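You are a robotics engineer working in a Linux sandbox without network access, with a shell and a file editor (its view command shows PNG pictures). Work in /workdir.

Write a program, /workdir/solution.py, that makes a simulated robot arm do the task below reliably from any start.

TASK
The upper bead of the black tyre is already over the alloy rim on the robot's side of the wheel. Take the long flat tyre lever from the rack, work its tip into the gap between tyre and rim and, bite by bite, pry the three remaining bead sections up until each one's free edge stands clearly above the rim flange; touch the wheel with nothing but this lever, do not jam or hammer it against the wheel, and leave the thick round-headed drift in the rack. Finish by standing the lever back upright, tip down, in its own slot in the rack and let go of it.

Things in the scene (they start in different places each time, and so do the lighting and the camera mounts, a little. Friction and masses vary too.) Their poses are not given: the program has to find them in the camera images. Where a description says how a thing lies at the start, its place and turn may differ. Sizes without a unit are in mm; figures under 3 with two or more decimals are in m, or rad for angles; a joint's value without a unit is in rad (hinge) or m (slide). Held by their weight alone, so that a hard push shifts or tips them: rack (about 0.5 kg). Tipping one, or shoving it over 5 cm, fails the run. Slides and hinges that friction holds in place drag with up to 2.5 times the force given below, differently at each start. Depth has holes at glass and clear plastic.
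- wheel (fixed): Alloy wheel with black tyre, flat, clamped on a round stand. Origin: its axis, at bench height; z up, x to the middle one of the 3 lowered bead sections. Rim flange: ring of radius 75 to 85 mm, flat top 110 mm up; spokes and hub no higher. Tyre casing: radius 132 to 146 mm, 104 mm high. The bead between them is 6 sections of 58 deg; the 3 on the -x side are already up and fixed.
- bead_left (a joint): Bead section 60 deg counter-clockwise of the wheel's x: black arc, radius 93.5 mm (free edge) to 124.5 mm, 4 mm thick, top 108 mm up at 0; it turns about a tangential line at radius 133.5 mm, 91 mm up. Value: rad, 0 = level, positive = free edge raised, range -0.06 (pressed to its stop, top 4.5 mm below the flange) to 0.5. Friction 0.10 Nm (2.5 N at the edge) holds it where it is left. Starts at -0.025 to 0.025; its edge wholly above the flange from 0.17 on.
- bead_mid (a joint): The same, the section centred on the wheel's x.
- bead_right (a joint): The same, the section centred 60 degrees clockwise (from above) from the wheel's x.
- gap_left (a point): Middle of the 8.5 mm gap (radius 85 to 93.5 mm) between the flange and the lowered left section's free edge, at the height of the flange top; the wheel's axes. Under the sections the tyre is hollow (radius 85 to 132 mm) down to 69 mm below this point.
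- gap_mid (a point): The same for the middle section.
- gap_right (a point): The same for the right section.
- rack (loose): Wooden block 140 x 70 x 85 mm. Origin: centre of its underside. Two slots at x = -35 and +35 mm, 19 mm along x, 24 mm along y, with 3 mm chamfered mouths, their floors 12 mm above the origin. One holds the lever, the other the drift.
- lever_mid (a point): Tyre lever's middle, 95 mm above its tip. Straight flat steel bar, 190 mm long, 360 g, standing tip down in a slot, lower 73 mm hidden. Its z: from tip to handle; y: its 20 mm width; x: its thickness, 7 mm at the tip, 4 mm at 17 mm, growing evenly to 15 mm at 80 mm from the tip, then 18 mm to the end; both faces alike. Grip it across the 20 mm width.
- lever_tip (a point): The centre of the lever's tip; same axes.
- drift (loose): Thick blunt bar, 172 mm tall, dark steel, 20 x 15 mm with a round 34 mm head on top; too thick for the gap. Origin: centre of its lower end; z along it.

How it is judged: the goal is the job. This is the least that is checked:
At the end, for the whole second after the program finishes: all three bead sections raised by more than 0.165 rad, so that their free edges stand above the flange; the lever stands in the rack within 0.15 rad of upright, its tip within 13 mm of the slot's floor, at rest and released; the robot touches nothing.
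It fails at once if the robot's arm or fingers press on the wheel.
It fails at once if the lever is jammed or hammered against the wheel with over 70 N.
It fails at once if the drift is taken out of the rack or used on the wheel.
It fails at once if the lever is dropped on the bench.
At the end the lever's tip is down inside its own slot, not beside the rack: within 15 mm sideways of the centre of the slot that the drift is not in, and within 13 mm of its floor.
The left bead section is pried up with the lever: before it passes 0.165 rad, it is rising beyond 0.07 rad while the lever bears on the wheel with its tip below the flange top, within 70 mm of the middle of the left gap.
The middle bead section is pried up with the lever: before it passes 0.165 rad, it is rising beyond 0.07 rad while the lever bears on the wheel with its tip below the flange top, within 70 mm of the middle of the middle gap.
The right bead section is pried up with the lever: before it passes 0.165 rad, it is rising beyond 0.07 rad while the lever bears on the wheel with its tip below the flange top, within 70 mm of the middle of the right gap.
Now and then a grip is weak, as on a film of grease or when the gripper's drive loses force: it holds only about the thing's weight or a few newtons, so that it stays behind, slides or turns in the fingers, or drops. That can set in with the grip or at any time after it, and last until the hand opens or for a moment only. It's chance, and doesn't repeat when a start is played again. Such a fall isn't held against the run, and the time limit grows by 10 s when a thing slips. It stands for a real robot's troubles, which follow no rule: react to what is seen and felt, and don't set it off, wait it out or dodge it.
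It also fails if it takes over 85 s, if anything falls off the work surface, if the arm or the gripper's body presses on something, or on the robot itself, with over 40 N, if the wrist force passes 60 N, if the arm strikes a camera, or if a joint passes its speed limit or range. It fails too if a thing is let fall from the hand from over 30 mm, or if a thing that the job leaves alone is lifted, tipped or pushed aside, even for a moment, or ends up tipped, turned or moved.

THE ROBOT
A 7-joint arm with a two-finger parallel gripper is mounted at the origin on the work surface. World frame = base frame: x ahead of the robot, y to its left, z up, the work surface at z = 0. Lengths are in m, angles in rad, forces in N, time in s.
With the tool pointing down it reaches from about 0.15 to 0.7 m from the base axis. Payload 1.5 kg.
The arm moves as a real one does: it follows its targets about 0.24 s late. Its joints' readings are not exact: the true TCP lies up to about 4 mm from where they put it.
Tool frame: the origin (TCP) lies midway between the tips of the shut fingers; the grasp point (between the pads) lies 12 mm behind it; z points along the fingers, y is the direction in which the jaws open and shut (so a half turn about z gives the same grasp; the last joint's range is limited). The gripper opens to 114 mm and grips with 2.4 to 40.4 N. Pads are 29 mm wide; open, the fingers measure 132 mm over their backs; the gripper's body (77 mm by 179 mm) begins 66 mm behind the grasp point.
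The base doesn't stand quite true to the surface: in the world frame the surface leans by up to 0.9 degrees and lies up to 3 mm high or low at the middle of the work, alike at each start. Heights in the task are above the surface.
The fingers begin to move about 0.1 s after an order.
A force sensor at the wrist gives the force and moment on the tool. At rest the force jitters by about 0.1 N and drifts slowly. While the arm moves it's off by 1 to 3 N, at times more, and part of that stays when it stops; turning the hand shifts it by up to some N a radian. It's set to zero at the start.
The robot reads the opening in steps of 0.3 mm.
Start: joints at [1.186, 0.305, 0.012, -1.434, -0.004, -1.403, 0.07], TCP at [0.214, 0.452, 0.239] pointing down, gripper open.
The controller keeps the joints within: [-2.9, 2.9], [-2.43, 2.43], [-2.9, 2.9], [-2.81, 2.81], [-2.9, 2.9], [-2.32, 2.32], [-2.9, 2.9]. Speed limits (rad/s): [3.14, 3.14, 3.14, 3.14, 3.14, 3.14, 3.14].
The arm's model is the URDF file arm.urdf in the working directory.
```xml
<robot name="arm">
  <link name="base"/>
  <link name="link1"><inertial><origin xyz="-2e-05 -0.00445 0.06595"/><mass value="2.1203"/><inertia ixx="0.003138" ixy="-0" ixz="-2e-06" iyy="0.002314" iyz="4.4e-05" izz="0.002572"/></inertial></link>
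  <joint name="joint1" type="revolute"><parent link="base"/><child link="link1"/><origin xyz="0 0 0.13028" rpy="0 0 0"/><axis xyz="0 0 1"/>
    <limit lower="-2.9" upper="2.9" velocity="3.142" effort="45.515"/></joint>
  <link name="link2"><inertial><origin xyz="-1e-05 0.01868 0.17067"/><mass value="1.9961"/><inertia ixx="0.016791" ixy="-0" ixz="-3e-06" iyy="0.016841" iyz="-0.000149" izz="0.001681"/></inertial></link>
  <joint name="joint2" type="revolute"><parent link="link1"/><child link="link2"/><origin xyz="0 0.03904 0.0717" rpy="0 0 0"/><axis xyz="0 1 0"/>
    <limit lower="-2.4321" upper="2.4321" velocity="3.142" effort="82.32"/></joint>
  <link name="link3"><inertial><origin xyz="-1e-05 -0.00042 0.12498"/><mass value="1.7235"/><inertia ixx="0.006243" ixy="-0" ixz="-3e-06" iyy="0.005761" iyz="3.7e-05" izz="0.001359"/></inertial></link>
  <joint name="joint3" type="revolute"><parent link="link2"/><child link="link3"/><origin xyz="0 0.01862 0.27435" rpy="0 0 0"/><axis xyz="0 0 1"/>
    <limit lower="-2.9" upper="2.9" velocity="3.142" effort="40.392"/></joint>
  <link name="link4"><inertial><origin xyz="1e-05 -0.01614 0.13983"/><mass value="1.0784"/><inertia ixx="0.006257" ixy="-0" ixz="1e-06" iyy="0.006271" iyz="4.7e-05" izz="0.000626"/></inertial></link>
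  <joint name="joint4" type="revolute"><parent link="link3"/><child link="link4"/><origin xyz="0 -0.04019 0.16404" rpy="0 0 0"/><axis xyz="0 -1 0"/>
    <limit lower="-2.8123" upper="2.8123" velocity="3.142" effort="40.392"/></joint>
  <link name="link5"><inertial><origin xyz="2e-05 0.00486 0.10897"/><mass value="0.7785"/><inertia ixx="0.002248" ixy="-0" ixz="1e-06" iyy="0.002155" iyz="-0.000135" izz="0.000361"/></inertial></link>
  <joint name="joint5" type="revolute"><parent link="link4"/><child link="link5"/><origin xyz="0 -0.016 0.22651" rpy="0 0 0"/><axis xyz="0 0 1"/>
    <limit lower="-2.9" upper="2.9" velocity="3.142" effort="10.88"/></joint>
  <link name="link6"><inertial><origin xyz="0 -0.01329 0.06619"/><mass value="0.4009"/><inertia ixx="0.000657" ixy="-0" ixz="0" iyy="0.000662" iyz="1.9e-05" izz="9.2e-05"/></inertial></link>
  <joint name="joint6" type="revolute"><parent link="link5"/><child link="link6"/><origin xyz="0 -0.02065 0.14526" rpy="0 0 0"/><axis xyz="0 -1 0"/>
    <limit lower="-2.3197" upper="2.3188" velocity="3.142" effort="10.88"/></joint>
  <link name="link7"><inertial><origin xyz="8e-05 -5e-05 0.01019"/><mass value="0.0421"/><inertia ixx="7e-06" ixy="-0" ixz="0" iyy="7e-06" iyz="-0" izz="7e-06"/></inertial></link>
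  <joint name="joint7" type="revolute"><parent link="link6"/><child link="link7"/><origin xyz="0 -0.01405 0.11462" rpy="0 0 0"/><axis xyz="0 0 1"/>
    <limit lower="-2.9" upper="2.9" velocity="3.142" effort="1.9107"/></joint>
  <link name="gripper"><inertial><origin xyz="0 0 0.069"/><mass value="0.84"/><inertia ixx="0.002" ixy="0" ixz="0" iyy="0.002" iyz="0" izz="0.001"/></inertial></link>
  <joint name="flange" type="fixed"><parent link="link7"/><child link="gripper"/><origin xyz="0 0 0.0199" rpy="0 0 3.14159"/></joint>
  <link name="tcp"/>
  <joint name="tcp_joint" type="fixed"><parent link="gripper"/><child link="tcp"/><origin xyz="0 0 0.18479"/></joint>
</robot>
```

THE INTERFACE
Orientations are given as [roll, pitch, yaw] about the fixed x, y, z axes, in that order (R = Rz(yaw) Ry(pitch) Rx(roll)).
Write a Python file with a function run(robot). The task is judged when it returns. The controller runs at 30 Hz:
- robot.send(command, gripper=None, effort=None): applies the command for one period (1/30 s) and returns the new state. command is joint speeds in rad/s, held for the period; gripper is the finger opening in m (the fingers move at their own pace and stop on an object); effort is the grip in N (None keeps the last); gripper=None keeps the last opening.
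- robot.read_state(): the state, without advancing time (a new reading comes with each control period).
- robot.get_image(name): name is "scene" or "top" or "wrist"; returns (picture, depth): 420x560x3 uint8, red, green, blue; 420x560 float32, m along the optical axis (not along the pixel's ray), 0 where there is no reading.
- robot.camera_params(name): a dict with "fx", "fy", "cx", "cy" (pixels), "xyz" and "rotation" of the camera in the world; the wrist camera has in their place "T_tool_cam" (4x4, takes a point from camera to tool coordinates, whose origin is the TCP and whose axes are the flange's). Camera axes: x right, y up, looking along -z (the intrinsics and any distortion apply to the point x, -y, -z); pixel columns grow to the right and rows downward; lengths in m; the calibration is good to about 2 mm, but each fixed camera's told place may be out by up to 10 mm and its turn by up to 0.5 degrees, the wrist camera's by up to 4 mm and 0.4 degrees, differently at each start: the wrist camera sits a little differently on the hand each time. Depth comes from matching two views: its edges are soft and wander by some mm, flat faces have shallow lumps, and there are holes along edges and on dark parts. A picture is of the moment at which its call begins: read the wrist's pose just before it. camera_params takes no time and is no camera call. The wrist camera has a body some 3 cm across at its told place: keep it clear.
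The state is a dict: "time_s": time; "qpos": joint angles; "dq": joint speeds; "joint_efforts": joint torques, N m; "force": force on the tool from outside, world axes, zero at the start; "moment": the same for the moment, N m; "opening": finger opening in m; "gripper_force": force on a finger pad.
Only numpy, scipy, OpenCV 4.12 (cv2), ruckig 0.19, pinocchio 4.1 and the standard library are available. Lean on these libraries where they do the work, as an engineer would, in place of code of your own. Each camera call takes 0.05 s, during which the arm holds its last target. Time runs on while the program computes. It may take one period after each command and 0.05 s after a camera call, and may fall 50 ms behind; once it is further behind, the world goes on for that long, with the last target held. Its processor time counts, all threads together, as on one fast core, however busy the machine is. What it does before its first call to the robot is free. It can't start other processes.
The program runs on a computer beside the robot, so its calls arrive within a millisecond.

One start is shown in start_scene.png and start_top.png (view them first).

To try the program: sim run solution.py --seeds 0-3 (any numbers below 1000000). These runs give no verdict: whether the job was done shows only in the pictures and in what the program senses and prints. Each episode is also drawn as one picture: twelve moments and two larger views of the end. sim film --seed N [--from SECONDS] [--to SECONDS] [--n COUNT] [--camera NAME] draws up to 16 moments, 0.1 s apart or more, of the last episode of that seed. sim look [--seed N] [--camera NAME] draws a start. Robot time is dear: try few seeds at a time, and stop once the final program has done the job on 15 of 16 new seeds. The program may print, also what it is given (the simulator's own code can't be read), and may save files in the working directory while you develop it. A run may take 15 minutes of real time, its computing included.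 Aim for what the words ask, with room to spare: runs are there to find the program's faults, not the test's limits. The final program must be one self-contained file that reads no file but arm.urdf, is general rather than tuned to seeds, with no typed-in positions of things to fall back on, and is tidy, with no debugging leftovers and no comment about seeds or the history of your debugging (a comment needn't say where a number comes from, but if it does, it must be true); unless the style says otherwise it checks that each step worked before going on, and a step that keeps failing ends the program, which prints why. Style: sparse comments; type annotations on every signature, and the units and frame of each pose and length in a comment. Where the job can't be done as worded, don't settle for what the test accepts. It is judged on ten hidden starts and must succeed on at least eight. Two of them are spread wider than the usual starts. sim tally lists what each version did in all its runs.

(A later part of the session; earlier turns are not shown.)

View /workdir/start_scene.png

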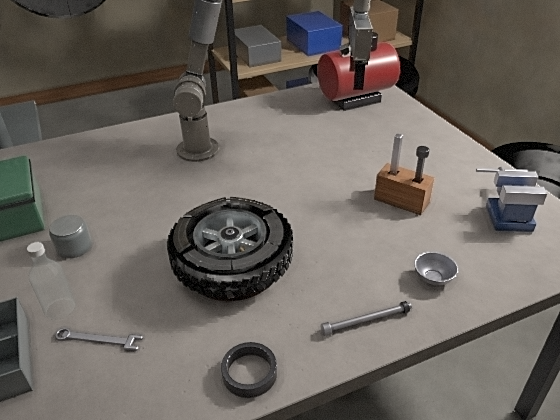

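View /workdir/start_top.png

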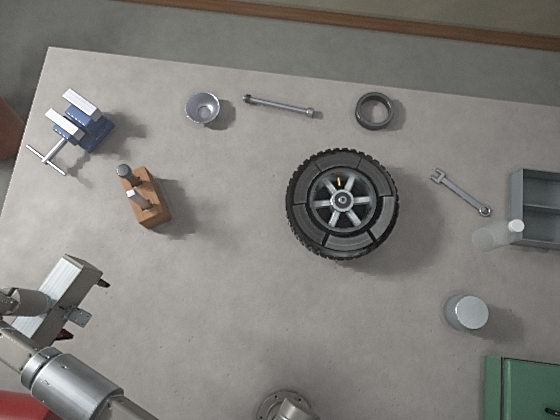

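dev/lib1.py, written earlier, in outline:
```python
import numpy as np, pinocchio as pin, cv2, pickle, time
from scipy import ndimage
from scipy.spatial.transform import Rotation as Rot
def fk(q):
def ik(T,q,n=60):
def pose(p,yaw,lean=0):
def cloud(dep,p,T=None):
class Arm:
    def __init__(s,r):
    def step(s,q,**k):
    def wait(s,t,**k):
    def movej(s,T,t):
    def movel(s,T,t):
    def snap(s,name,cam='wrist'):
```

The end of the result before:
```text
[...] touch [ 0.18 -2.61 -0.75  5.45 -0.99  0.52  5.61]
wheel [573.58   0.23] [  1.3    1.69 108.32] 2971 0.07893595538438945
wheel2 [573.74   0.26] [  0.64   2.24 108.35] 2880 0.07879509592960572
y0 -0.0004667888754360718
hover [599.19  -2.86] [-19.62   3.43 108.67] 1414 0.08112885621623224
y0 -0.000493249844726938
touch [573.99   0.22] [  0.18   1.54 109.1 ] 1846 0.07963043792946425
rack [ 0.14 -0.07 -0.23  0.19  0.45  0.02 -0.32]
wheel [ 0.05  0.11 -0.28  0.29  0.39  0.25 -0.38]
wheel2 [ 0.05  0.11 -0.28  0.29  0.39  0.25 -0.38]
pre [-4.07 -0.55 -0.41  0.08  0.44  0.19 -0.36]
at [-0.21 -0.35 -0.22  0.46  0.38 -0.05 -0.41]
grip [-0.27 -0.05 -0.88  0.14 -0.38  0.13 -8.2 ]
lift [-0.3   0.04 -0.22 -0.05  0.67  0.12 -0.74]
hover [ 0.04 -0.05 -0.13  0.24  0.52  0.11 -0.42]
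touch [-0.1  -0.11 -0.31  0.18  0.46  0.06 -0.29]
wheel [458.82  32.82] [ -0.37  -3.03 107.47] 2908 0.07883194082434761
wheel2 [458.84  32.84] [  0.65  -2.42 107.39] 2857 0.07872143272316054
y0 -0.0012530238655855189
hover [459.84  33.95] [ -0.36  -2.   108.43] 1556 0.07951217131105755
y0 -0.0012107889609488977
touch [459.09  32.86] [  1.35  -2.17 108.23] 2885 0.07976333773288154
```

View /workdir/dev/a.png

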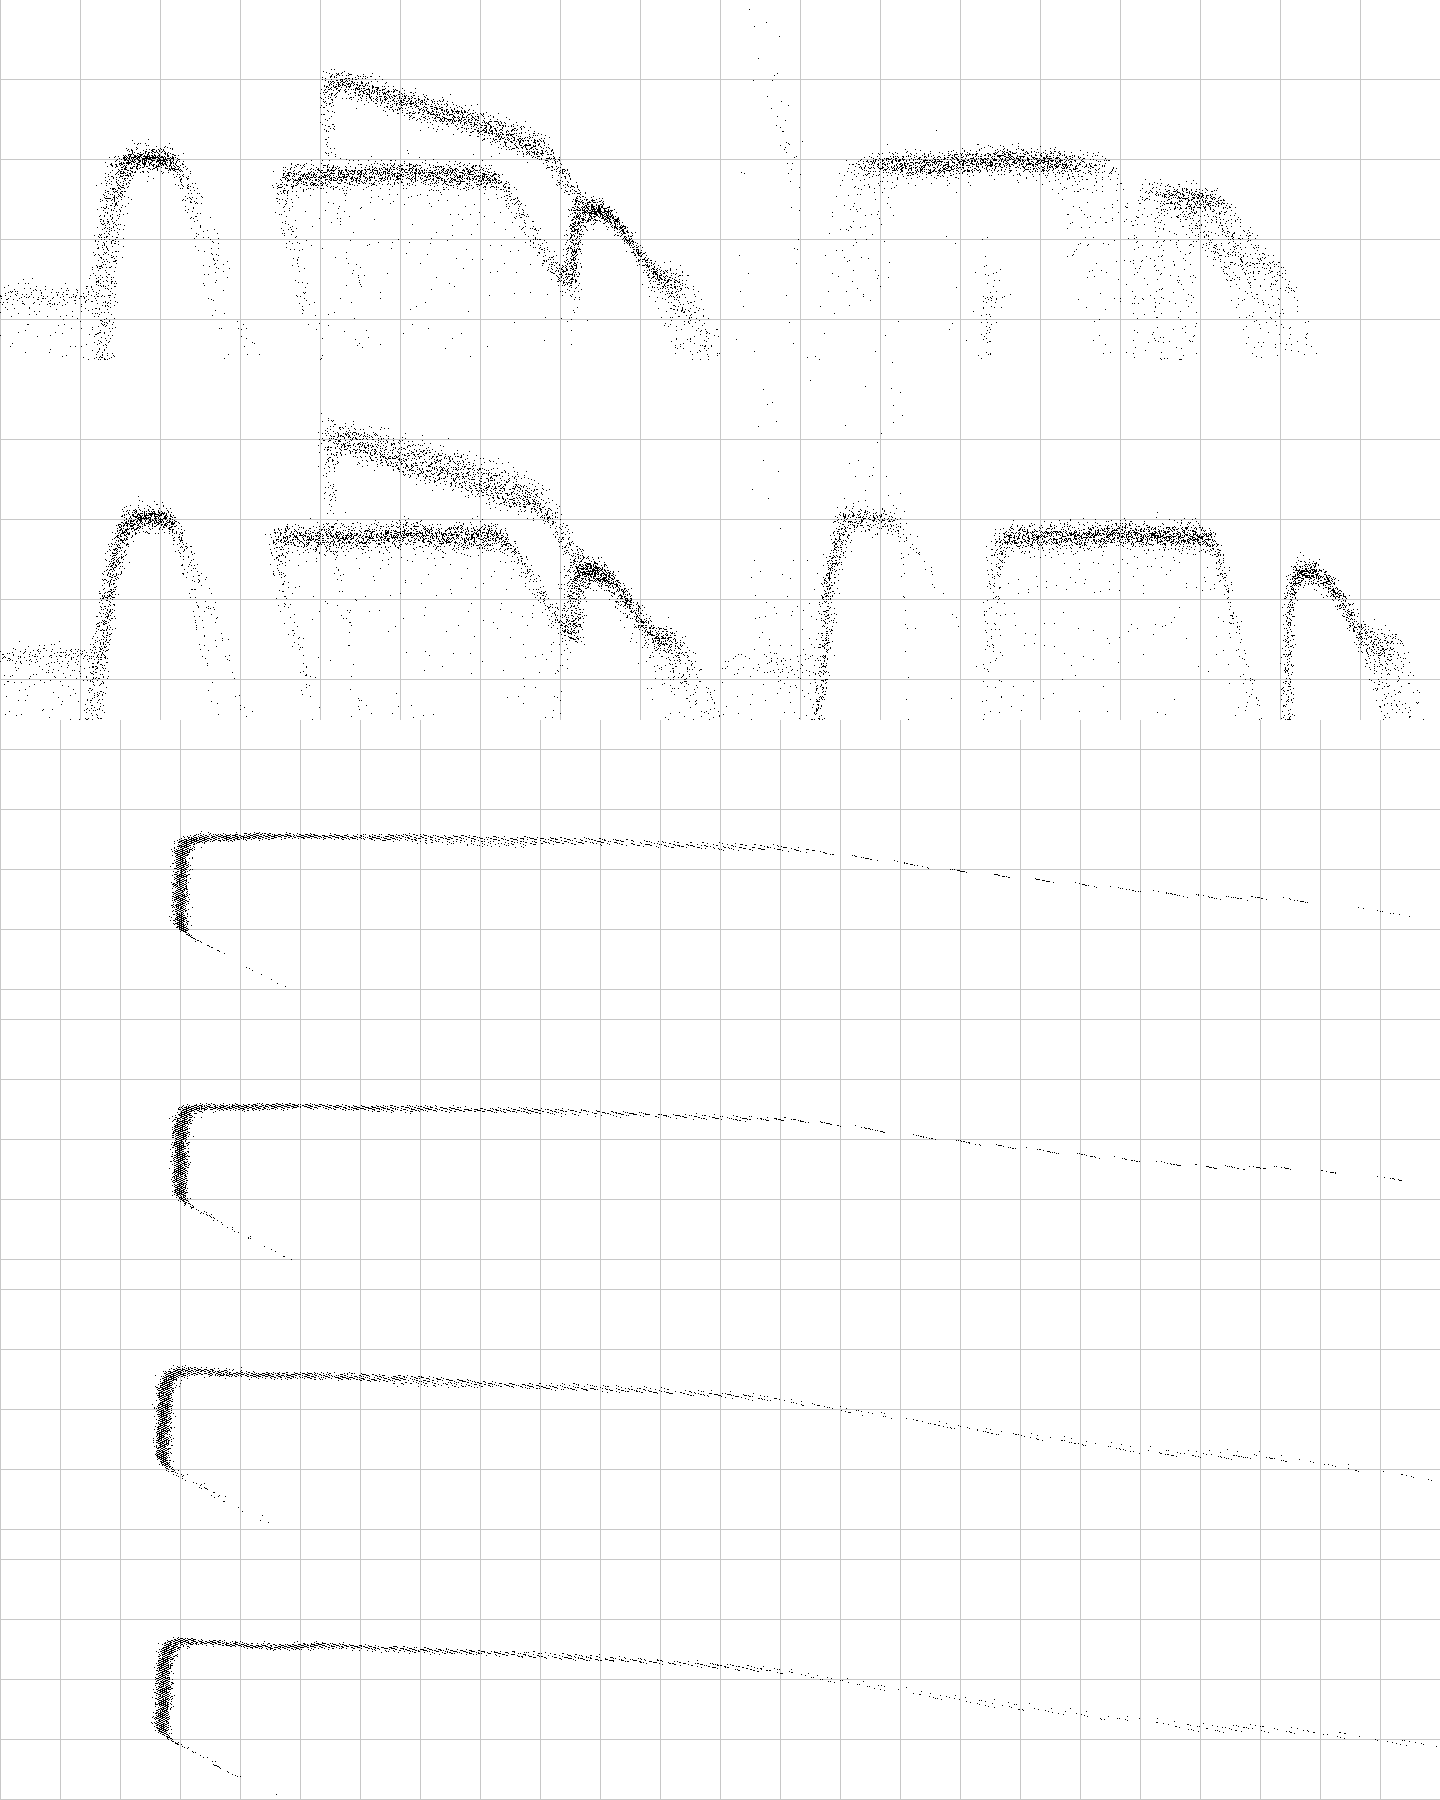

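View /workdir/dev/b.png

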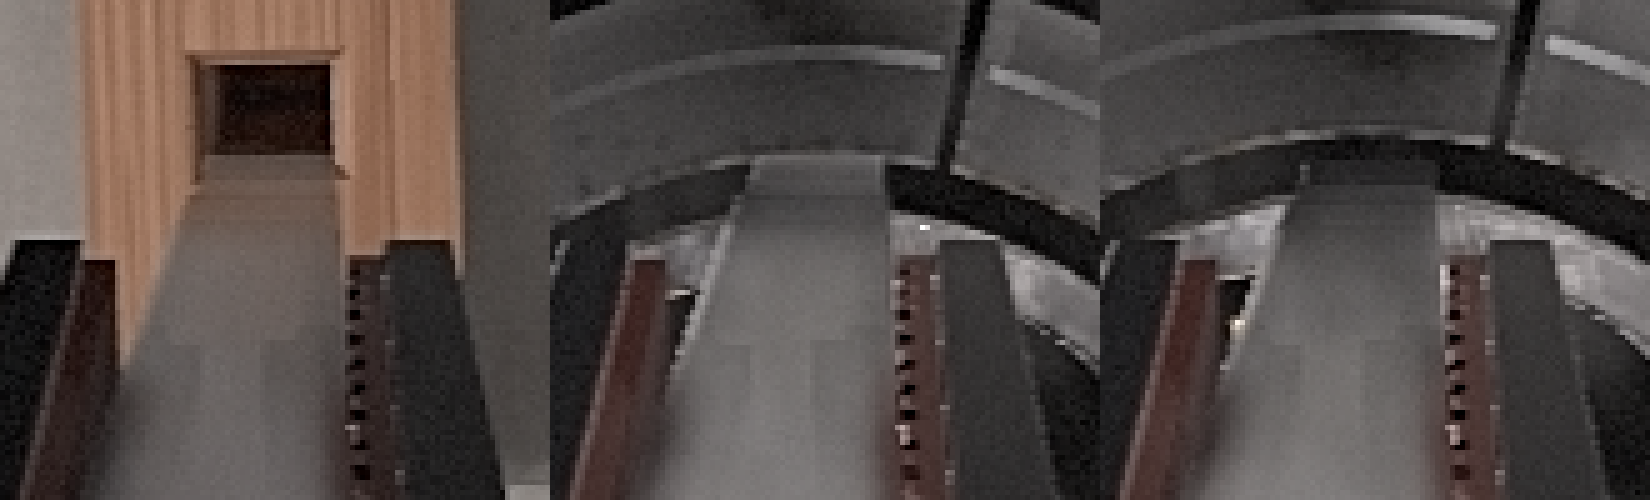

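```bash
cd /workdir; cat > dev/kin.py <<'E'
import sys; sys.path.insert(0,'dev')
from lib1 import *
np.set_printoptions(precision=2,suppress=True,linewidth=200)
def ik2(T,q,W,n=40):
    q=q.copy()
    for _ in range(n):
        C=fk(q);e=np.r_[T[:3,3]-C[:3,3],pin.log3(T[:3,:3]@C[:3,:3].T)]
        if np.abs(e).max()<1e-5:return q,True
        J=pin.computeFrameJacobian(M,D,q,F,pin.LOCAL_WORLD_ALIGNED)
        d=W*(J.T@np.linalg.solve((J*W)@J.T+1e-6*np.eye(6),e))
        q+=d*min(1,.3/max(np.abs(d).max(),1e-9))
    return q,False
def tool(w,yaw,phi,L,al):
    e=np.array([np.cos(yaw),np.sin(yaw),0]);up=np.array([0,0,1.])
    z=-np.sin(phi)*e+np.cos(phi)*up
    g=np.r_[w,.11]+.088*e+(.138-L)*z
    T=pose(g,yaw,phi+al);T[:3,3]+=T[:3,2]*.012;return T
for al in (0,.2):
 for wx in (.42,.48,.54,.62):
  for yaw in (0,.2,.5,1.0,1.6):
    row=[]
    for q3 in (-.8,-.4,0,.4,.8):
        q,ok=ik2(tool([wx,0],yaw,.09,-.02,al),np.array([-q3*.6,.4,q3,-1.4,0,-1.2,0]),np.array([1,1,1e-4,1,1,1,1]))
        Q=[q]
        for phi in np.linspace(.09,.87,21):
            q,o=ik2(tool([wx,0],yaw,phi,.037,al),q,np.array([.5,1,.5,1,1,1,1]));ok&=o;Q.append(q)
        Q=np.array(Q);d=np.abs(np.diff(Q[1:],axis=0)).max()/.039
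        row.append(f"{'  ' if ok else 'X '}rate{d:4.1f} q4[{Q[:,3].min():.1f},{Q[:,3].max():.1f}] q2 {Q[-1,1]:4.1f} q3 {Q[-1,2]:4.1f}")
    print(al,wx,yaw,'|'.join(row))
E
python3 dev/kin.py
```

```text
0 0.42 0   rate16.3 q4[-2.4,-1.4] q2 -0.1 q3 -1.1|  rate23.0 q4[-2.5,-1.4] q2 -0.1 q3 -1.1|  rate 9.3 q4[-2.7,-1.5] q2 -0.3 q3  0.8|  rate 2.2 q4[-2.6,-1.6] q2 -0.3 q3  0.6|  rate 2.8 q4[-2.5,-1.6] q2 -0.2 q3  0.4
0 0.42 0.2   rate 2.1 q4[-2.4,-1.4] q2 -0.1 q3 -0.9|  rate14.3 q4[-2.3,-1.4] q2 -0.1 q3 -1.0|  rate 9.8 q4[-2.3,-1.5] q2 -0.1 q3 -0.4|  rate 7.7 q4[-2.4,-1.6] q2 -0.1 q3 -0.1|  rate 6.2 q4[-2.4,-1.6] q2 -0.2 q3  0.2
0 0.42 0.5   rate 3.6 q4[-2.2,-1.4] q2  0.1 q3 -0.8|  rate 3.6 q4[-2.2,-1.4] q2  0.1 q3 -0.6|  rate 3.5 q4[-2.3,-1.5] q2  0.0 q3 -0.3|  rate 3.3 q4[-2.3,-1.6] q2 -0.0 q3  0.0|  rate 3.1 q4[-2.4,-1.6] q2 -0.1 q3  0.3
0 0.42 1.0   rate 1.8 q4[-2.0,-1.4] q2  0.4 q3 -0.8|  rate 1.9 q4[-2.0,-1.5] q2  0.3 q3 -0.5|  rate 1.9 q4[-2.0,-1.5] q2  0.2 q3 -0.2|  rate 1.9 q4[-2.1,-1.6] q2  0.2 q3  0.1|  rate 1.9 q4[-2.1,-1.7] q2  0.1 q3  0.5
0 0.42 1.6   rate 1.3 q4[-1.6,-1.5] q2  0.7 q3 -0.7|  rate 1.4 q4[-1.7,-1.6] q2  0.6 q3 -0.5|  rate 1.4 q4[-1.7,-1.6] q2  0.5 q3 -0.2|  rate 1.4 q4[-1.8,-1.7] q2  0.4 q3  0.2|  rate 1.4 q4[-1.8,-1.7] q2  0.4 q3  0.6
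0 0.48 0   rate 2.2 q4[-2.3,-1.2] q2  0.1 q3 -0.8|  rate 7.8 q4[-2.3,-1.2] q2  0.3 q3 -1.1|  rate24.2 q4[-2.6,-1.3] q2 -0.3 q3  1.2|  rate12.8 q4[-2.6,-1.4] q2 -0.3 q3  1.2|  rate 4.0 q4[-2.5,-1.4] q2 -0.2 q3  1.1
0 0.48 0.2   rate 7.1 q4[-2.2,-1.2] q2  0.1 q3 -0.6|  rate 8.0 q4[-2.2,-1.2] q2  0.1 q3 -0.3|  rate 8.3 q4[-2.3,-1.3] q2  0.0 q3 -0.1|  rate 8.2 q4[-2.3,-1.4] q2 -0.0 q3  0.2|  rate 7.8 q4[-2.3,-1.4] q2 -0.0 q3  0.4
0 0.48 0.5   rate 3.0 q4[-2.1,-1.2] q2  0.2 q3 -0.7|  rate 3.3 q4[-2.1,-1.3] q2  0.2 q3 -0.4|  rate 3.5 q4[-2.2,-1.3] q2  0.1 q3 -0.1|  rate 3.5 q4[-2.2,-1.4] q2  0.1 q3  0.2|  rate 3.5 q4[-2.2,-1.5] q2  0.0 q3  0.5
0 0.48 1.0   rate 1.5 q4[-1.8,-1.3] q2  0.5 q3 -0.7|  rate 1.7 q4[-1.9,-1.3] q2  0.4 q3 -0.4|  rate 1.8 q4[-1.9,-1.4] q2  0.3 q3 -0.1|  rate 1.8 q4[-2.0,-1.4] q2  0.3 q3  0.2|  rate 1.9 q4[-2.0,-1.5] q2  0.2 q3  0.6
0 0.48 1.6   rate 1.0 q4[-1.5,-1.3] q2  0.7 q3 -0.7|  rate 1.2 q4[-1.5,-1.4] q2  0.6 q3 -0.4|  rate 1.2 q4[-1.6,-1.4] q2  0.6 q3 -0.1|  rate 1.2 q4[-1.6,-1.5] q2  0.5 q3  0.3|  rate 1.2 q4[-1.7,-1.6] q2  0.5 q3  0.7
0 0.54 0   rate 9.5 q4[-2.1,-1.0] q2  0.1 q3 -0.2|  rate 2.1 q4[-2.2,-1.0] q2  0.2 q3 -0.4|  rate 5.3 q4[-2.2,-1.1] q2  0.3 q3 -0.6|  rate13.1 q4[-2.2,-1.2] q2  0.3 q3 -0.8|  rate32.1 q4[-2.4,-1.2] q2  0.0 q3  1.2
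0 0.54 0.2   rate 5.6 q4[-2.1,-1.0] q2  0.2 q3 -0.6|  rate 7.4 q4[-2.1,-1.0] q2  0.2 q3 -0.2|  rate 9.0 q4[-2.1,-1.1] q2  0.1 q3  0.1|  rate10.6 q4[-2.2,-1.2] q2  0.1 q3  0.4|  rate12.2 q4[-2.2,-1.2] q2  0.1 q3  0.8
0 0.54 0.5   rate 2.6 q4[-2.0,-1.0] q2  0.4 q3 -0.7|  rate 3.1 q4[-2.0,-1.0] q2  0.3 q3 -0.3|  rate 3.5 q4[-2.0,-1.1] q2  0.2 q3 -0.0|  rate 3.8 q4[-2.1,-1.2] q2  0.2 q3  0.3|  rate 4.2 q4[-2.1,-1.2] q2  0.1 q3  0.7
0 0.54 1.0   rate 1.4 q4[-1.7,-1.0] q2  0.6 q3 -0.7|  rate 1.5 q4[-1.7,-1.1] q2  0.5 q3 -0.4|  rate 1.7 q4[-1.8,-1.2] q2  0.4 q3 -0.1|  rate 1.8 q4[-1.8,-1.2] q2  0.4 q3  0.3|  rate 1.8 q4[-1.9,-1.3] q2  0.4 q3  0.7
0 0.54 1.6   rate 0.8 q4[-1.3,-1.1] q2  0.8 q3 -0.6|  rate 1.0 q4[-1.3,-1.2] q2  0.7 q3 -0.3|  rate 1.1 q4[-1.4,-1.3] q2  0.6 q3 -0.0|  rate 1.1 q4[-1.4,-1.3] q2  0.6 q3  0.3|  rate 1.1 q4[-1.5,-1.4] q2  0.6 q3  0.8
0 0.62 0   rate 6.1 q4[-1.9,-0.6] q2  0.4 q3 -0.5|  rate 2.8 q4[-2.0,-0.6] q2  0.3 q3 -0.2|  rate 2.2 q4[-2.0,-0.7] q2  0.3 q3 -0.2|  rate 5.8 q4[-2.0,-0.8] q2  0.4 q3 -0.4|  rate21.7 q4[-2.2,-0.9] q2  0.2 q3  0.6
0 0.62 0.2   rate 4.3 q4[-1.8,-0.6] q2  0.4 q3 -0.6|  rate 6.2 q4[-1.9,-0.6] q2  0.3 q3 -0.1|  rate 7.1 q4[-2.0,-0.7] q2  0.3 q3  0.3|  rate 3.8 q4[-2.1,-0.8] q2  0.2 q3  0.6|  rate 2.1 q4[-2.1,-0.9] q2  0.2 q3  0.7
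0 0.62 0.5   rate 2.4 q4[-1.7,-0.6] q2  0.5 q3 -0.7|  rate 2.9 q4[-1.8,-0.7] q2  0.4 q3 -0.3|  rate 3.5 q4[-1.8,-0.7] q2  0.3 q3  0.1|  rate 4.0 q4[-1.9,-0.8] q2  0.3 q3  0.5|  rate 3.5 q4[-2.0,-0.9] q2  0.3 q3  1.0
0 0.62 1.0   rate 1.2 q4[-1.5,-0.7] q2  0.7 q3 -0.7|  rate 1.4 q4[-1.5,-0.7] q2  0.6 q3 -0.3|  rate 1.5 q4[-1.6,-0.8] q2  0.5 q3  0.0|  rate 1.6 q4[-1.6,-0.9] q2  0.5 q3  0.4|  rate 1.6 q4[-1.7,-1.0] q2  0.5 q3  0.9
0 0.62 1.6   rate 0.8 q4[-1.0,-0.8] q2  1.0 q3 -0.6|  rate 0.9 q4[-1.0,-0.9] q2  0.9 q3 -0.3|  rate 1.0 q4[-1.1,-0.9] q2  0.8 q3  0.1|  rate 1.0 q4[-1.2,-1.0] q2  0.8 q3  0.4|  rate 1.0 q4[-1.2,-1.1] q2  0.8 q3  0.8
0.2 0.42 0   rate18.1 q4[-2.5,-1.6] q2  0.2 q3 -1.2|  rate27.7 q4[-2.5,-1.6] q2  0.2 q3 -1.2|  rate 8.8 q4[-2.8,-1.7] q2 -0.3 q3  1.2|  rate 2.7 q4[-2.8,-1.7] q2 -0.2 q3  0.8|  rate 3.5 q4[-2.7,-1.8] q2 -0.1 q3  0.2
0.2 0.42 0.2   rate 4.1 q4[-2.5,-1.6] q2 -0.1 q3 -1.4|  rate12.9 q4[-2.5,-1.6] q2  0.1 q3 -0.9|  rate 9.0 q4[-2.5,-1.7] q2  0.0 q3 -0.5|  rate 7.2 q4[-2.5,-1.7] q2 -0.0 q3 -0.1|  rate 5.9 q4[-2.6,-1.8] q2 -0.1 q3  0.2
0.2 0.42 0.5   rate 3.5 q4[-2.3,-1.6] q2  0.3 q3 -0.9|  rate 3.5 q4[-2.3,-1.6] q2  0.2 q3 -0.6|  rate 3.4 q4[-2.4,-1.7] q2  0.1 q3 -0.3|  rate 3.3 q4[-2.4,-1.7] q2  0.1 q3 -0.0|  rate 3.0 q4[-2.5,-1.8] q2  0.0 q3  0.3
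0.2 0.42 1.0   rate 1.8 q4[-2.0,-1.5] q2  0.5 q3 -0.8|  rate 1.9 q4[-2.0,-1.6] q2  0.4 q3 -0.5|  rate 1.9 q4[-2.1,-1.6] q2  0.3 q3 -0.2|  rate 1.9 q4[-2.1,-1.7] q2  0.3 q3  0.1|  rate 1.9 q4[-2.2,-1.8] q2  0.3 q3  0.5
0.2 0.42 1.6   rate 1.3 q4[-1.6,-1.5] q2  0.8 q3 -0.7|  rate 1.4 q4[-1.7,-1.6] q2  0.7 q3 -0.5|  rate 1.4 q4[-1.7,-1.6] q2  0.6 q3 -0.1|  rate 1.3 q4[-1.8,-1.7] q2  0.5 q3  0.2|  rate 1.3 q4[-1.8,-1.7] q2  0.5 q3  0.7
0.2 0.48 0   rate 2.7 q4[-2.5,-1.4] q2  0.2 q3 -0.6|  rate 7.2 q4[-2.5,-1.5] q2  0.5 q3 -1.1|X rate28.4 q4[-2.7,-1.5] q2 -0.4 q3  1.7|  rate15.4 q4[-2.7,-1.6] q2 -0.4 q3  1.7|  rate 3.5 q4[-2.7,-1.6] q2 -0.2 q3  1.5
0.2 0.48 0.2   rate 6.9 q4[-2.4,-1.4] q2  0.2 q3 -0.6|  rate 7.8 q4[-2.4,-1.5] q2  0.1 q3 -0.4|  rate 8.2 q4[-2.4,-1.5] q2  0.1 q3 -0.2|  rate 8.1 q4[-2.4,-1.6] q2  0.1 q3  0.1|  rate 7.6 q4[-2.5,-1.6] q2  0.0 q3  0.3
0.2 0.48 0.5   rate 2.9 q4[-2.2,-1.4] q2  0.3 q3 -0.7|  rate 3.2 q4[-2.2,-1.4] q2  0.3 q3 -0.5|  rate 3.4 q4[-2.3,-1.5] q2  0.2 q3 -0.2|  rate 3.5 q4[-2.3,-1.6] q2  0.2 q3  0.2|  rate 3.5 q4[-2.4,-1.6] q2  0.1 q3  0.5
0.2 0.48 1.0   rate 1.5 q4[-1.9,-1.4] q2  0.6 q3 -0.7|  rate 1.7 q4[-1.9,-1.4] q2  0.5 q3 -0.4|  rate 1.8 q4[-2.0,-1.5] q2  0.4 q3 -0.1|  rate 1.8 q4[-2.0,-1.5] q2  0.4 q3  0.2|  rate 1.9 q4[-2.1,-1.6] q2  0.4 q3  0.6
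0.2 0.48 1.6   rate 1.0 q4[-1.5,-1.3] q2  0.8 q3 -0.7|  rate 1.1 q4[-1.5,-1.4] q2  0.7 q3 -0.4|  rate 1.2 q4[-1.6,-1.5] q2  0.6 q3 -0.1|  rate 1.2 q4[-1.6,-1.5] q2  0.6 q3  0.3|  rate 1.2 q4[-1.7,-1.6] q2  0.6 q3  0.7
0.2 0.54 0   rate11.9 q4[-2.4,-1.2] q2  0.1 q3  0.3|  rate 2.5 q4[-2.3,-1.3] q2  0.2 q3 -0.3|  rate 4.8 q4[-2.3,-1.3] q2  0.4 q3 -0.7|  rate16.3 q4[-2.3,-1.4] q2  0.5 q3 -0.9|  rate33.1 q4[-2.5,-1.5] q2  0.1 q3  1.1
0.2 0.54 0.2   rate 5.7 q4[-2.2,-1.2] q2  0.3 q3 -0.6|  rate 7.4 q4[-2.3,-1.3] q2  0.2 q3 -0.2|  rate 9.0 q4[-2.3,-1.3] q2  0.2 q3  0.1|  rate10.7 q4[-2.3,-1.4] q2  0.2 q3  0.4|  rate12.5 q4[-2.4,-1.5] q2  0.1 q3  0.7
0.2 0.54 0.5   rate 2.6 q4[-2.1,-1.2] q2  0.4 q3 -0.7|  rate 3.1 q4[-2.1,-1.3] q2  0.3 q3 -0.3|  rate 3.5 q4[-2.1,-1.3] q2  0.3 q3 -0.0|  rate 3.8 q4[-2.2,-1.4] q2  0.2 q3  0.3|  rate 4.2 q4[-2.2,-1.5] q2  0.2 q3  0.8
0.2 0.54 1.0   rate 1.3 q4[-1.7,-1.2] q2  0.7 q3 -0.7|  rate 1.5 q4[-1.8,-1.2] q2  0.5 q3 -0.4|  rate 1.7 q4[-1.8,-1.3] q2  0.5 q3 -0.0|  rate 1.8 q4[-1.9,-1.4] q2  0.4 q3  0.3|  rate 1.8 q4[-1.9,-1.4] q2  0.5 q3  0.8
0.2 0.54 1.6   rate 0.8 q4[-1.3,-1.1] q2  0.9 q3 -0.6|  rate 1.0 q4[-1.3,-1.2] q2  0.8 q3 -0.3|  rate 1.0 q4[-1.4,-1.3] q2  0.7 q3  0.0|  rate 1.0 q4[-1.4,-1.3] q2  0.7 q3  0.4|  rate 1.0 q4[-1.5,-1.4] q2  0.7 q3  0.8
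0.2 0.62 0   rate18.4 q4[-2.1,-0.9] q2  0.4 q3 -0.6|  rate 3.5 q4[-2.2,-1.0] q2  0.3 q3  0.2|  rate 2.2 q4[-2.1,-1.0] q2  0.4 q3 -0.3|  rate 6.8 q4[-2.1,-1.1] q2  0.5 q3 -0.7|  rate17.6 q4[-2.3,-1.2] q2  0.3 q3  0.8
0.2 0.62 0.2   rate 4.8 q4[-2.0,-0.9] q2  0.4 q3 -0.6|  rate 7.8 q4[-2.1,-1.0] q2  0.3 q3 -0.1|  rate16.7 q4[-2.1,-1.0] q2  0.3 q3  0.3|  rate 4.7 q4[-2.3,-1.1] q2  0.3 q3  1.2|  rate 2.1 q4[-2.3,-1.2] q2  0.3 q3  0.6
0.2 0.62 0.5   rate 2.4 q4[-1.9,-0.9] q2  0.5 q3 -0.6|  rate 3.0 q4[-1.9,-0.9] q2  0.4 q3 -0.2|  rate 3.6 q4[-2.0,-1.0] q2  0.4 q3  0.1|  rate 4.4 q4[-2.0,-1.1] q2  0.4 q3  0.6|  rate 3.4 q4[-2.1,-1.2] q2  0.6 q3  1.5
0.2 0.62 1.0   rate 1.2 q4[-1.5,-0.9] q2  0.8 q3 -0.6|  rate 1.4 q4[-1.6,-0.9] q2  0.7 q3 -0.3|  rate 1.5 q4[-1.6,-1.0] q2  0.6 q3  0.0|  rate 1.6 q4[-1.7,-1.1] q2  0.6 q3  0.4|  rate 1.6 q4[-1.7,-1.1] q2  0.6 q3  0.9
0.2 0.62 1.6   rate 0.7 q4[-1.0,-0.8] q2  1.0 q3 -0.6|  rate 0.9 q4[-1.0,-0.9] q2  0.9 q3 -0.3|  rate 1.0 q4[-1.1,-0.9] q2  0.9 q3  0.1|  rate 1.0 q4[-1.2,-1.0] q2  0.9 q3  0.4|  rate 0.9 q4[-1.2,-1.1] q2  0.9 q3  0.8
```

```bash
cd /workdir; cat > dev/part_head.py <<'E'
"""Pry three tyre bead sections over the rim with the lever, then put the lever back.

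Lengths are in m, angles in rad, forces in N. A pose is a 4x4 matrix, in the world frame
unless its comment names another.
Lever frame: origin at the tip, z to the handle, y along the width, x to the wrist camera's side.
"""
from collections.abc import Callable, Iterator, Sequence
from dataclasses import dataclass
from typing import Any

import cv2
import numpy as np
import pinocchio as pin
import ruckig
from scipy import ndimage
from scipy.interpolate import BPoly
from scipy.optimize import least_squares
from scipy.spatial.transform import Rotation

Array = np.ndarray
cv2.setNumThreads(1)

DT = 1 / 30
START_JOINTS = np.array([1.186, 0.305, 0.012, -1.434, -0.004, -1.403, 0.07])
JOINT_LIMITS = np.array([2.9, 2.43, 2.9, 2.81, 2.9, 2.32, 2.9]) - 0.08
GRASP_POINT = np.array([0.0, 0.0, -0.012])  # m, tool frame
SENSOR_POINT = np.array([0.0, 0.0, -0.185])  # m, tool frame
UP = np.array([0.0, 0.0, 1.0])

# m, lever frame: the half thickness along z, and other places on the lever
PROFILE_Z = np.array([0.0, 0.017, 0.080, 0.083, 0.190])
PROFILE_X = np.array([0.0035, 0.002, 0.0075, 0.009, 0.009])
LEVER_LENGTH, LEVER_WIDTH, LEVER_BALANCE, LEVER_GRASP = 0.190, 0.020, 0.112, 0.137

# m: radii from the wheel's axis, heights above the bench
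FLANGE_RADIUS, FLANGE_HEIGHT = 0.085, 0.110
HINGE_RADIUS, HINGE_HEIGHT, BEAD_HEIGHT = 0.1335, 0.091, 0.108
RACK_HEIGHT, SLOT_FLOOR, SLOT_OFFSET = 0.085, 0.012, 0.035
SECTIONS = {"left": np.pi / 3, "middle": 0.0, "right": -np.pi / 3}  # rad from the wheel's x

MODEL = pin.buildModelFromUrdf("arm.urdf")
DATA = MODEL.createData()
TCP = MODEL.getFrameId("tcp")


class Failure(Exception):
    """A step that cannot be done."""


# ---------------------------------------------------------------- geometry

def pose(xyz: Sequence[float] | Array = (0, 0, 0), roll: float = 0.0, pitch: float = 0.0,
         yaw: float = 0.0) -> Array:
    out = np.eye(4)
    out[:3, :3] = pin.rpy.rpyToMatrix(roll, pitch, yaw)
    out[:3, 3] = xyz
    return out


def apply(frame: Array, points: Array) -> Array:
    return points @ frame[:3, :3].T + frame[:3, 3]


def inverse(frame: Array) -> Array:
    return np.linalg.inv(frame)


def wrap(angle: Any) -> Any:
    return (angle + np.pi) % (2 * np.pi) - np.pi


def yaw_of(frame: Array) -> float:
    return float(np.arctan2(-frame[0, 1], frame[1, 1]))


def half_thickness(z: Any) -> Any:
    return np.interp(z, PROFILE_Z, PROFILE_X)


def grip_pose(lean: float, at: float = LEVER_GRASP) -> Array:
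    """The lever's pose in the tool frame, held `at` m from its tip with the hand leaning to its -x."""
    return pose(GRASP_POINT, roll=np.pi, pitch=-lean) @ pose((0, 0, -at))


def fk(q: Array) -> Array:
    pin.framesForwardKinematics(MODEL, DATA, q)
    return DATA.oMf[TCP].homogeneous


E
cat > dev/part_vision.py <<'E'
# ---------------------------------------------------------------- vision

@dataclass
class View:
    colour: Array
    points: Array  # m, world frame, one per pixel, NaN where there is no reading
    tool: Array  # pose of the tool at the moment of the picture

    def cloud(self, step: int = 1) -> Array:
        points = self.points[::step, ::step].reshape(-1, 3)
        return points[np.isfinite(points[:, 0])]


def back_project(depth: Array, params: dict[str, Any], camera: Array) -> Array:
    rows, cols = np.indices(depth.shape, dtype=np.float32)
    z = np.where(depth > 0, depth, np.nan)
    local = np.dstack([(cols - params["cx"]) / params["fx"] * z,
                       (params["cy"] - rows) / params["fy"] * z, -z])
    return cv2.transform(local.astype(np.float32), camera[:3])


def find_bench(view: View) -> Array:
    """A frame on the bench surface, below the world's origin, z along the surface's normal."""
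    points = view.cloud(4)
    points = points[(np.abs(points[:, 2]) < 0.04) & (np.hypot(points[:, 0], points[:, 1]) < 0.9)]
    if len(points) < 300:
        raise Failure("the bench is not in view")
    design = np.c_[points[:, :2], np.ones(len(points))]
    plane = np.array([0, 0, np.median(points[:, 2])])
    for tolerance in (0.015, 0.008, 0.004):
        near = np.abs(points[:, 2] - design @ plane) < tolerance
        plane = np.linalg.lstsq(design[near], points[near, 2], rcond=None)[0]
    return pose((0, 0, plane[2]), roll=plane[1], pitch=-plane[0])


@dataclass
class Grid:
    """A square raster over a frame's x (rows) and y (columns)."""
    centre: Array  # m
    half: float  # m
    cell: float  # m

    def mark(self, points: Array) -> Array:
        size = 2 * round(self.half / self.cell) + 1
        index = np.rint((points[:, :2] - self.centre) / self.cell).astype(int) + size // 2
        index = index[((index >= 0) & (index < size)).all(axis=1)]
        image = np.zeros((size, size), np.float32)
        image[index[:, 0], index[:, 1]] = 1
        return image

    def place(self, index: Any) -> Array:
        return self.centre + (np.asarray(index) - round(self.half / self.cell)) * self.cell

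    def best_ring(self, points: Array, bands: Sequence[tuple[float, float, float]]) -> Array:
        """The centre at which points best fit (inner radius, outer radius, weight) bands."""
        reach = round(max(band[1] for band in bands) / self.cell)
        radius = np.hypot(*np.mgrid[-reach:reach + 1, -reach:reach + 1]) * self.cell
        kernel = sum(weight * ((radius > low) & (radius < high)) for low, high, weight in bands)
        score = cv2.filter2D(self.mark(points), -1, kernel.astype(np.float32),
                             borderType=cv2.BORDER_CONSTANT)
        return self.place(np.unravel_index(score.argmax(), score.shape))


def at_height(points: Array, low: float, high: float) -> Array:
    return points[(points[:, 2] > low) & (points[:, 2] < high)]


def within(points: Array, centre: Array, radius: float) -> Array:
    return points[np.linalg.norm(points[:, :2] - centre[:2], axis=1) < radius]


def find_rack_top(points: Array, grid: Grid, tolerance: float) -> tuple[Array, float]:
    """Centre (m) and yaw of the rack among bench-frame points: a 140 x 70 mm top with a post on it."""
    top = grid.mark(at_height(points, RACK_HEIGHT - tolerance, RACK_HEIGHT + tolerance))
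    posts = grid.mark(at_height(points, 0.165, 0.215))
    solid = cv2.morphologyEx(top, cv2.MORPH_CLOSE, np.ones((3, 3), np.uint8))
    labels, _ = ndimage.label(cv2.morphologyEx(np.maximum(solid, posts), cv2.MORPH_OPEN,
                                               np.ones((3, 3), np.uint8)))
    found = []
    for label in np.unique(labels[(posts > 0) & (labels > 0)]):
        cells = np.argwhere((labels == label) & (solid > 0)).astype(np.float32)
        if len(cells) < 50:
            continue
        centre, size, angle = cv2.minAreaRect(cells)
        yaw = np.radians(angle) + (np.pi / 2 if size[0] < size[1] else 0)
        misfit = abs(max(size) * grid.cell - 0.140) + abs(min(size) * grid.cell - 0.070)
        found.append((misfit, grid.place(centre), wrap(2 * yaw) / 2))
    if not found or min(item[0] for item in found) > 0.05:
        raise Failure("the rack is not in view")
    return min(found, key=lambda item: item[0])[1:]


def survey(view: View) -> tuple[Array, Array]:
    """Rough poses of the wheel (without its turn) and the rack, from the top camera."""
    bench = find_bench(view)
    points = apply(inverse(bench), view.cloud())
    grid = Grid(np.zeros(2), 0.9, 0.004)
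    wheel = grid.best_ring(at_height(points, 0.085, 0.135), [(0.07, 0.14, 1), (0.155, 0.18, -2)])
    centre, yaw = find_rack_top(points, grid, 0.014)
    return pose((*wheel, 0)), pose((*centre, 0), yaw=yaw)


def find_rack(view: View, rough: Array) -> tuple[Array, Array]:
    """The lever's slot (on its floor) and the lever's pose in it, from the wrist camera."""
    bench = find_bench(view)
    points = within(apply(inverse(bench), view.cloud()), rough[:3, 3], 0.14)
    centre, yaw = find_rack_top(points, Grid(rough[:2, 3], 0.14, 0.0015), 0.004)
    yaw = yaw_of(rough) + wrap(2 * (yaw - yaw_of(rough))) / 2
    rack = bench @ pose((*centre, 0), yaw=yaw)
    points = apply(inverse(rack) @ bench, points)
    for side in (-1, 1):
        floor = np.array([side * SLOT_OFFSET, 0, SLOT_FLOOR])
        top = at_height(within(points, floor, 0.04), 0.193, 0.215)
        if len(top) < 100:
            continue
        top = top[top[:, 2] > np.median(top[:, 2]) - 0.003]
        middle = np.percentile(top, [5, 95], axis=0).mean(axis=0)
        if np.ptp(np.percentile(top[:, 1], [2, 98])) > 0.026:
            continue
        lever = pose(middle, pitch=(middle[0] - floor[0]) / 0.15) @ pose((0, 0, -LEVER_LENGTH))
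        return rack @ pose(floor), rack @ lever
    raise Failure("the lever is not standing in the rack")


def finger_offset(view: View, opening: float) -> float:
    """How far (m, along the tool's y) the wrist camera sees the open jaws' middle from the TCP."""
    points = at_height(apply(inverse(view.tool), view.cloud()), -0.03, -0.008)
    points = points[(np.abs(points[:, 0]) < 0.009)
                    & (np.abs(np.abs(points[:, 1]) - opening / 2) < 0.009)]
    pads = [points[side * points[:, 1] > 0, 1] for side in (-1, 1)]
    if min(len(pad) for pad in pads) < 30:
        return 0.0
    return float(np.median(pads[0]) + np.median(pads[1])) / 2


def outline_distance(points: Array, grip: Array) -> tuple[Array, Array]:
    """Signed distances (m) of tool-frame points from the lever's side outline, and their lever z."""
    x, _, z = apply(inverse(grip), points).T
    return np.maximum(np.abs(x) - half_thickness(z), z - LEVER_LENGTH), z


def find_grip(view: View, guess: Array) -> Array | None:
    """The pose of the lever between the fingers, in the tool frame; None if it is not there."""
    points = apply(inverse(view.tool), view.cloud())
    points = points[(np.abs(points[:, 1]) < 0.005) & (points[:, 2] > -0.074)]
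    reach = np.linalg.norm(points - GRASP_POINT, axis=1)
    points, near = points[reach < 0.19], points[reach < 0.07]
    if len(near) < 150:
        return None
    near = near[::len(near) // 400 + 1]

    def seated(lean: float) -> Array:
        frame = grip_pose(lean)
        local = apply(inverse(frame), near)
        top = np.percentile(local[:, 2], 88)
        cap = local[local[:, 2] > top - 0.003, 0]
        return frame @ pose((np.percentile(cap, [3, 97]).mean(), 0, top - LEVER_LENGTH))

    def misfit(grip: Array) -> float:
        return float(np.minimum(np.abs(outline_distance(near, grip)[0]), 0.003).mean())

    grip = min([guess, *map(seated, np.arange(-1.0, 1.4, 0.05))], key=misfit)
    for band, scale in ((0.008, 0.001), (0.003, 0.0004)):
        distance, z = outline_distance(points, grip)
        keep = (np.abs(distance) < band) & (z > 0.010)
        used = points[keep]
        bins = (z[keep] / 0.01).astype(int)
        weight = np.bincount(bins)[bins] ** -0.5
        pick = np.random.default_rng(0).random(len(used)) < 8 * weight
        used = used[pick]
        if len(used) < 50:
            return None

        def moved(x: Array, start: Array = grip) -> Array:
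            return start @ pose((x[0], 0, x[1] + LEVER_GRASP), pitch=x[2] * 10) @ pose((0, 0, -LEVER_GRASP))

        fit = least_squares(lambda x: outline_distance(used, moved(x))[0], np.zeros(3),
                            loss="cauchy", f_scale=scale, x_scale=0.001, max_nfev=12)
        grip = moved(fit.x)
    return grip if misfit(grip) < 0.0013 else None


def wheel_points(view: View, wheel: Array) -> Array:
    """Wheel-frame points on the wheel, less those at the blurred outline of anything above it."""
    points = cv2.transform(view.points, inverse(wheel)[:3])
    above = cv2.dilate((points[..., 2] > 0.145).astype(np.uint8), np.ones((11, 11), np.uint8))
    return within(points[(above == 0) & (points[..., 2] > 0.09)], np.zeros(2), 0.19)


def fit_flange(view: View, wheel: Array, rough: bool) -> Array:
    """The wheel's pose with its place and lean fitted to the flange's top."""
    points = wheel_points(view, wheel)
    if rough:
        centre = Grid(np.zeros(2), 0.15, 0.0015).best_ring(
            at_height(points, FLANGE_HEIGHT - 0.006, FLANGE_HEIGHT + 0.006),
            [(0.066, 0.073, -1), (0.075, 0.084, 1), (0.086, 0.092, -1)])
    else:
        centre = np.zeros(2)
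    points = within(points, centre, 0.096)
    plane = np.array([0, 0, FLANGE_HEIGHT])
    ring = 0.0795
    for tolerance in (0.007, 0.004, 0.003, 0.002, 0.002, 0.002, 0.002):
        offset = points[:, :2] - centre
        radius = np.linalg.norm(offset, axis=1)
        design = np.c_[offset, np.ones(len(offset))]
        top = (np.abs(radius - ring) < 0.009) & (np.abs(points[:, 2] - design @ plane) < tolerance)
        crest = top & (np.abs(radius - ring) < 0.0025)
        if crest.sum() < 200:
            raise Failure("the rim flange is not in view")
        step = np.linalg.lstsq(np.c_[offset[top] / radius[top, None], np.ones(top.sum())],
                               radius[top] - ring, rcond=None)[0]
        centre, ring = centre + step[:2], ring + step[2]
        plane = np.linalg.lstsq(design[crest], points[crest, 2], rcond=None)[0]
    if abs(ring - 0.080) > 0.003:
        raise Failure("what is in view is not the rim flange")
    return (wheel @ pose((*centre, plane[2]), roll=plane[1], pitch=-plane[0])
            @ pose((0, 0, -FLANGE_HEIGHT)))


def find_wheel_turn(view: View, wheel: Array) -> Array:
    """The wheel's pose turned so that its x points to the middle of the three lowered sections."""
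    points = wheel_points(view, wheel)
    radius = np.hypot(points[:, 0], points[:, 1])
    points = points[(radius > 0.103) & (radius < 0.113) & (points[:, 2] > BEAD_HEIGHT - 0.004)]
    degree = np.degrees(np.arctan2(points[:, 1], points[:, 0])).astype(int) % 360
    lowered = np.where(points[:, 2] < BEAD_HEIGHT + 0.004, 1.0, -1.0)
    votes = np.bincount(degree, lowered, 360) / np.maximum(np.bincount(degree, minlength=360), 1)
    if (votes > 0.5).sum() < 60 or (votes < -0.5).sum() < 20:
        raise Failure("cannot tell the lowered bead sections from the raised ones")
    score = ndimage.gaussian_filter1d(ndimage.uniform_filter1d(votes, 181, mode="wrap"), 2, mode="wrap")
    return wheel @ pose(yaw=np.radians(score.argmax()))


def bead_angle(view: View, wheel: Array, section: float) -> float | None:
    """A section's hinge angle from the height of its top; None if too little of it is seen."""
    points = apply(pose(yaw=-section), wheel_points(view, wheel))
    radius = np.hypot(points[:, 0], points[:, 1])
    points = points[(radius > 0.106) & (radius < 0.119) & (np.abs(points[:, 1]) < 0.42 * points[:, 0])]
    if len(points) < 100:
        return None
    inward, rise = HINGE_RADIUS - points[:, 0], points[:, 2] - HINGE_HEIGHT
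    level = np.arcsin(np.minimum((BEAD_HEIGHT - HINGE_HEIGHT) / np.hypot(inward, rise), 1))
    return float(np.median(np.arctan2(rise, inward) - level))


E
cat dev/part_head.py dev/part_vision.py > dev/vis.py
cat > dev/t1.py <<'E'
import sys; sys.path.insert(0,'dev')
from vis import *
import pickle,glob,time
np.set_printoptions(precision=2,suppress=True,linewidth=200)
def mk(im,dep,p,q):
    T=fk(q)
    cam=T@p['T_tool_cam'] if 'T_tool_cam' in p else pose(p['xyz'],*p['rotation'])
    return View(im,back_project(dep,p,cam),T)
def show(T): return f"{T[:3,3]*1e3} {np.degrees(pin.rpy.matrixToRpy(T[:3,:3]))}"
class tm:
    def __enter__(s): s.t=time.process_time()
    def __exit__(s,*a): print(f'      [{(time.process_time()-s.t)*1e3:.0f} ms]')
if __name__=='__main__':
  for f in sorted(glob.glob('dev/p0_*')):
    d=pickle.load(open(f,'rb'))
    for n in('top','top2'):
        (im,dep),p=d[n];w,r=survey(mk(im,dep,p,d['state']['qpos']));print(show(w),show(r))
    (im,dep),p=d['wrist'];print(finger_offset(mk(im,dep,p,d['state']['qpos']),.114))
  for f in sorted(glob.glob('dev/p1_*')):
    pics,log=pickle.load(open(f,'rb'));V={p['name']:mk(p['im'],p['dep'],p['p'],p['q']) for p in pics}
    with tm(): w,r=survey(V['top'])
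    with tm(): s,l=find_rack(V['rack'],r);print('slot',show(s),'lever',show(l))
    print(finger_offset(V['rack'],.114),finger_offset(V['pre'],.06))
    for n in('wheel','wheel2','hover','touch'):
        with tm():
            W=fit_flange(V[n],find_bench(V[n])@w,True);W=find_wheel_turn(V[n],W);print(n,show(W),[bead_angle(V[n],W,a) for a in (1.047,0,-1.047,3.14,2.09)])
    for n in('at','grip','lift','hover','touch'):
        with tm():
            g=find_grip(V[n],grip_pose(.2));print(n,show(g),'tip in wheel',show(inverse(W)@V[n].tool@g))
E
OMP_NUM_THREADS=1 python3 dev/t1.py
```

```text
[456.  44.   0.] [ 0. -0.  0.] [527.41 365.59   0.  ] [ 0.   -0.   16.39]
[456.  44.   0.] [ 0. -0.  0.] [526.26 365.16   0.  ] [ 0.  -0.  17.1]
-0.0038984744727027718
[564. -64.   0.] [ 0. -0.  0.] [585.06 379.59   0.  ] [  0.     0.   -21.37]
[564. -64.   0.] [ 0. -0.  0.] [584.62 378.55   0.  ] [  0.    0.  -21.8]
-0.0007419590803587513
[580.   0.   0.] [ 0. -0.  0.] [572.87 359.73   0.  ] [ 0.    0.   -2.29]
[580.   0.   0.] [ 0. -0.  0.] [575.98 359.62   0.  ] [ 0.    0.   -2.73]
-4.510113361423651e-07
[ 520. -112.    0.] [ 0. -0.  0.] [379.44 349.46   0.  ] [  0.     0.   -12.53]
[ 520. -112.    0.] [ 0. -0.  0.] [378.8  349.31   0.  ] [  0.     0.   -11.89]
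-0.0010565722154999048
[524. -48.   0.] [ 0. -0.  0.] [429.96 249.13   0.  ] [  0.     0.   -29.05]
[524. -48.   0.] [ 0. -0.  0.] [428.09 248.17   0.  ] [  0.     0.   -29.05]
-0.0002588867903256936
[ 556. -132.    0.] [ 0. -0.  0.] [592.23 317.15   0.  ] [  0.     0.   -11.31]
[ 556. -132.    0.] [ 0. -0.  0.] [590.58 314.52   0.  ] [ 0.    0.   -3.18]
-0.0012507994336845088
      [29 ms]
slot [497.27 345.88   7.8 ] [-0.3   0.16 14.04] lever [495.67 345.46   6.61] [-0.3   2.53 14.02]
      [16 ms]
-0.0038571375631165083 -0.003916185983484678
wheel [458.76  32.53  -2.5 ] [-0.15  0.04  9.  ] [0.00739068564229689, -0.005060098370605393, 0.004314861555067939, 0.31773234128446104, 0.3205631272066357]
      [40 ms]
wheel2 [458.86  32.57  -2.52] [-0.15  0.    9.  ] [0.010832508893545867, -0.006679490965748269, 0.0011363131272403848, 0.32017437832783785, 0.3224035567900453]
      [41 ms]
hover [460.54  33.09  -1.57] [-0.13 -0.01  9.  ] [0.0036531125544052023, -0.007769451448462639, 0.0016146425875052106, None, None]
      [28 ms]
touch [460.11  32.79  -1.76] [-0.17 -0.07 10.  ] [0.004141749011926821, -0.010485841475368352, -0.0031330667543318924, None, None]
      [35 ms]
      [18 ms]
Traceback (most recent call last):
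  File "/workdir/dev/t1.py", line 29, in <module>
    g=find_grip(V[n],grip_pose(.2));print(n,show(g),'tip in wheel',show(inverse(W)@V[n].tool@g))
                                            ~~~~^^^
  File "/workdir/dev/t1.py", line 9, in show
    def show(T): return f"{T[:3,3]*1e3} {np.degrees(pin.rpy.matrixToRpy(T[:3,:3]))}"
                           ~^^^^^^
TypeError: 'NoneType' object is not subscriptable
```

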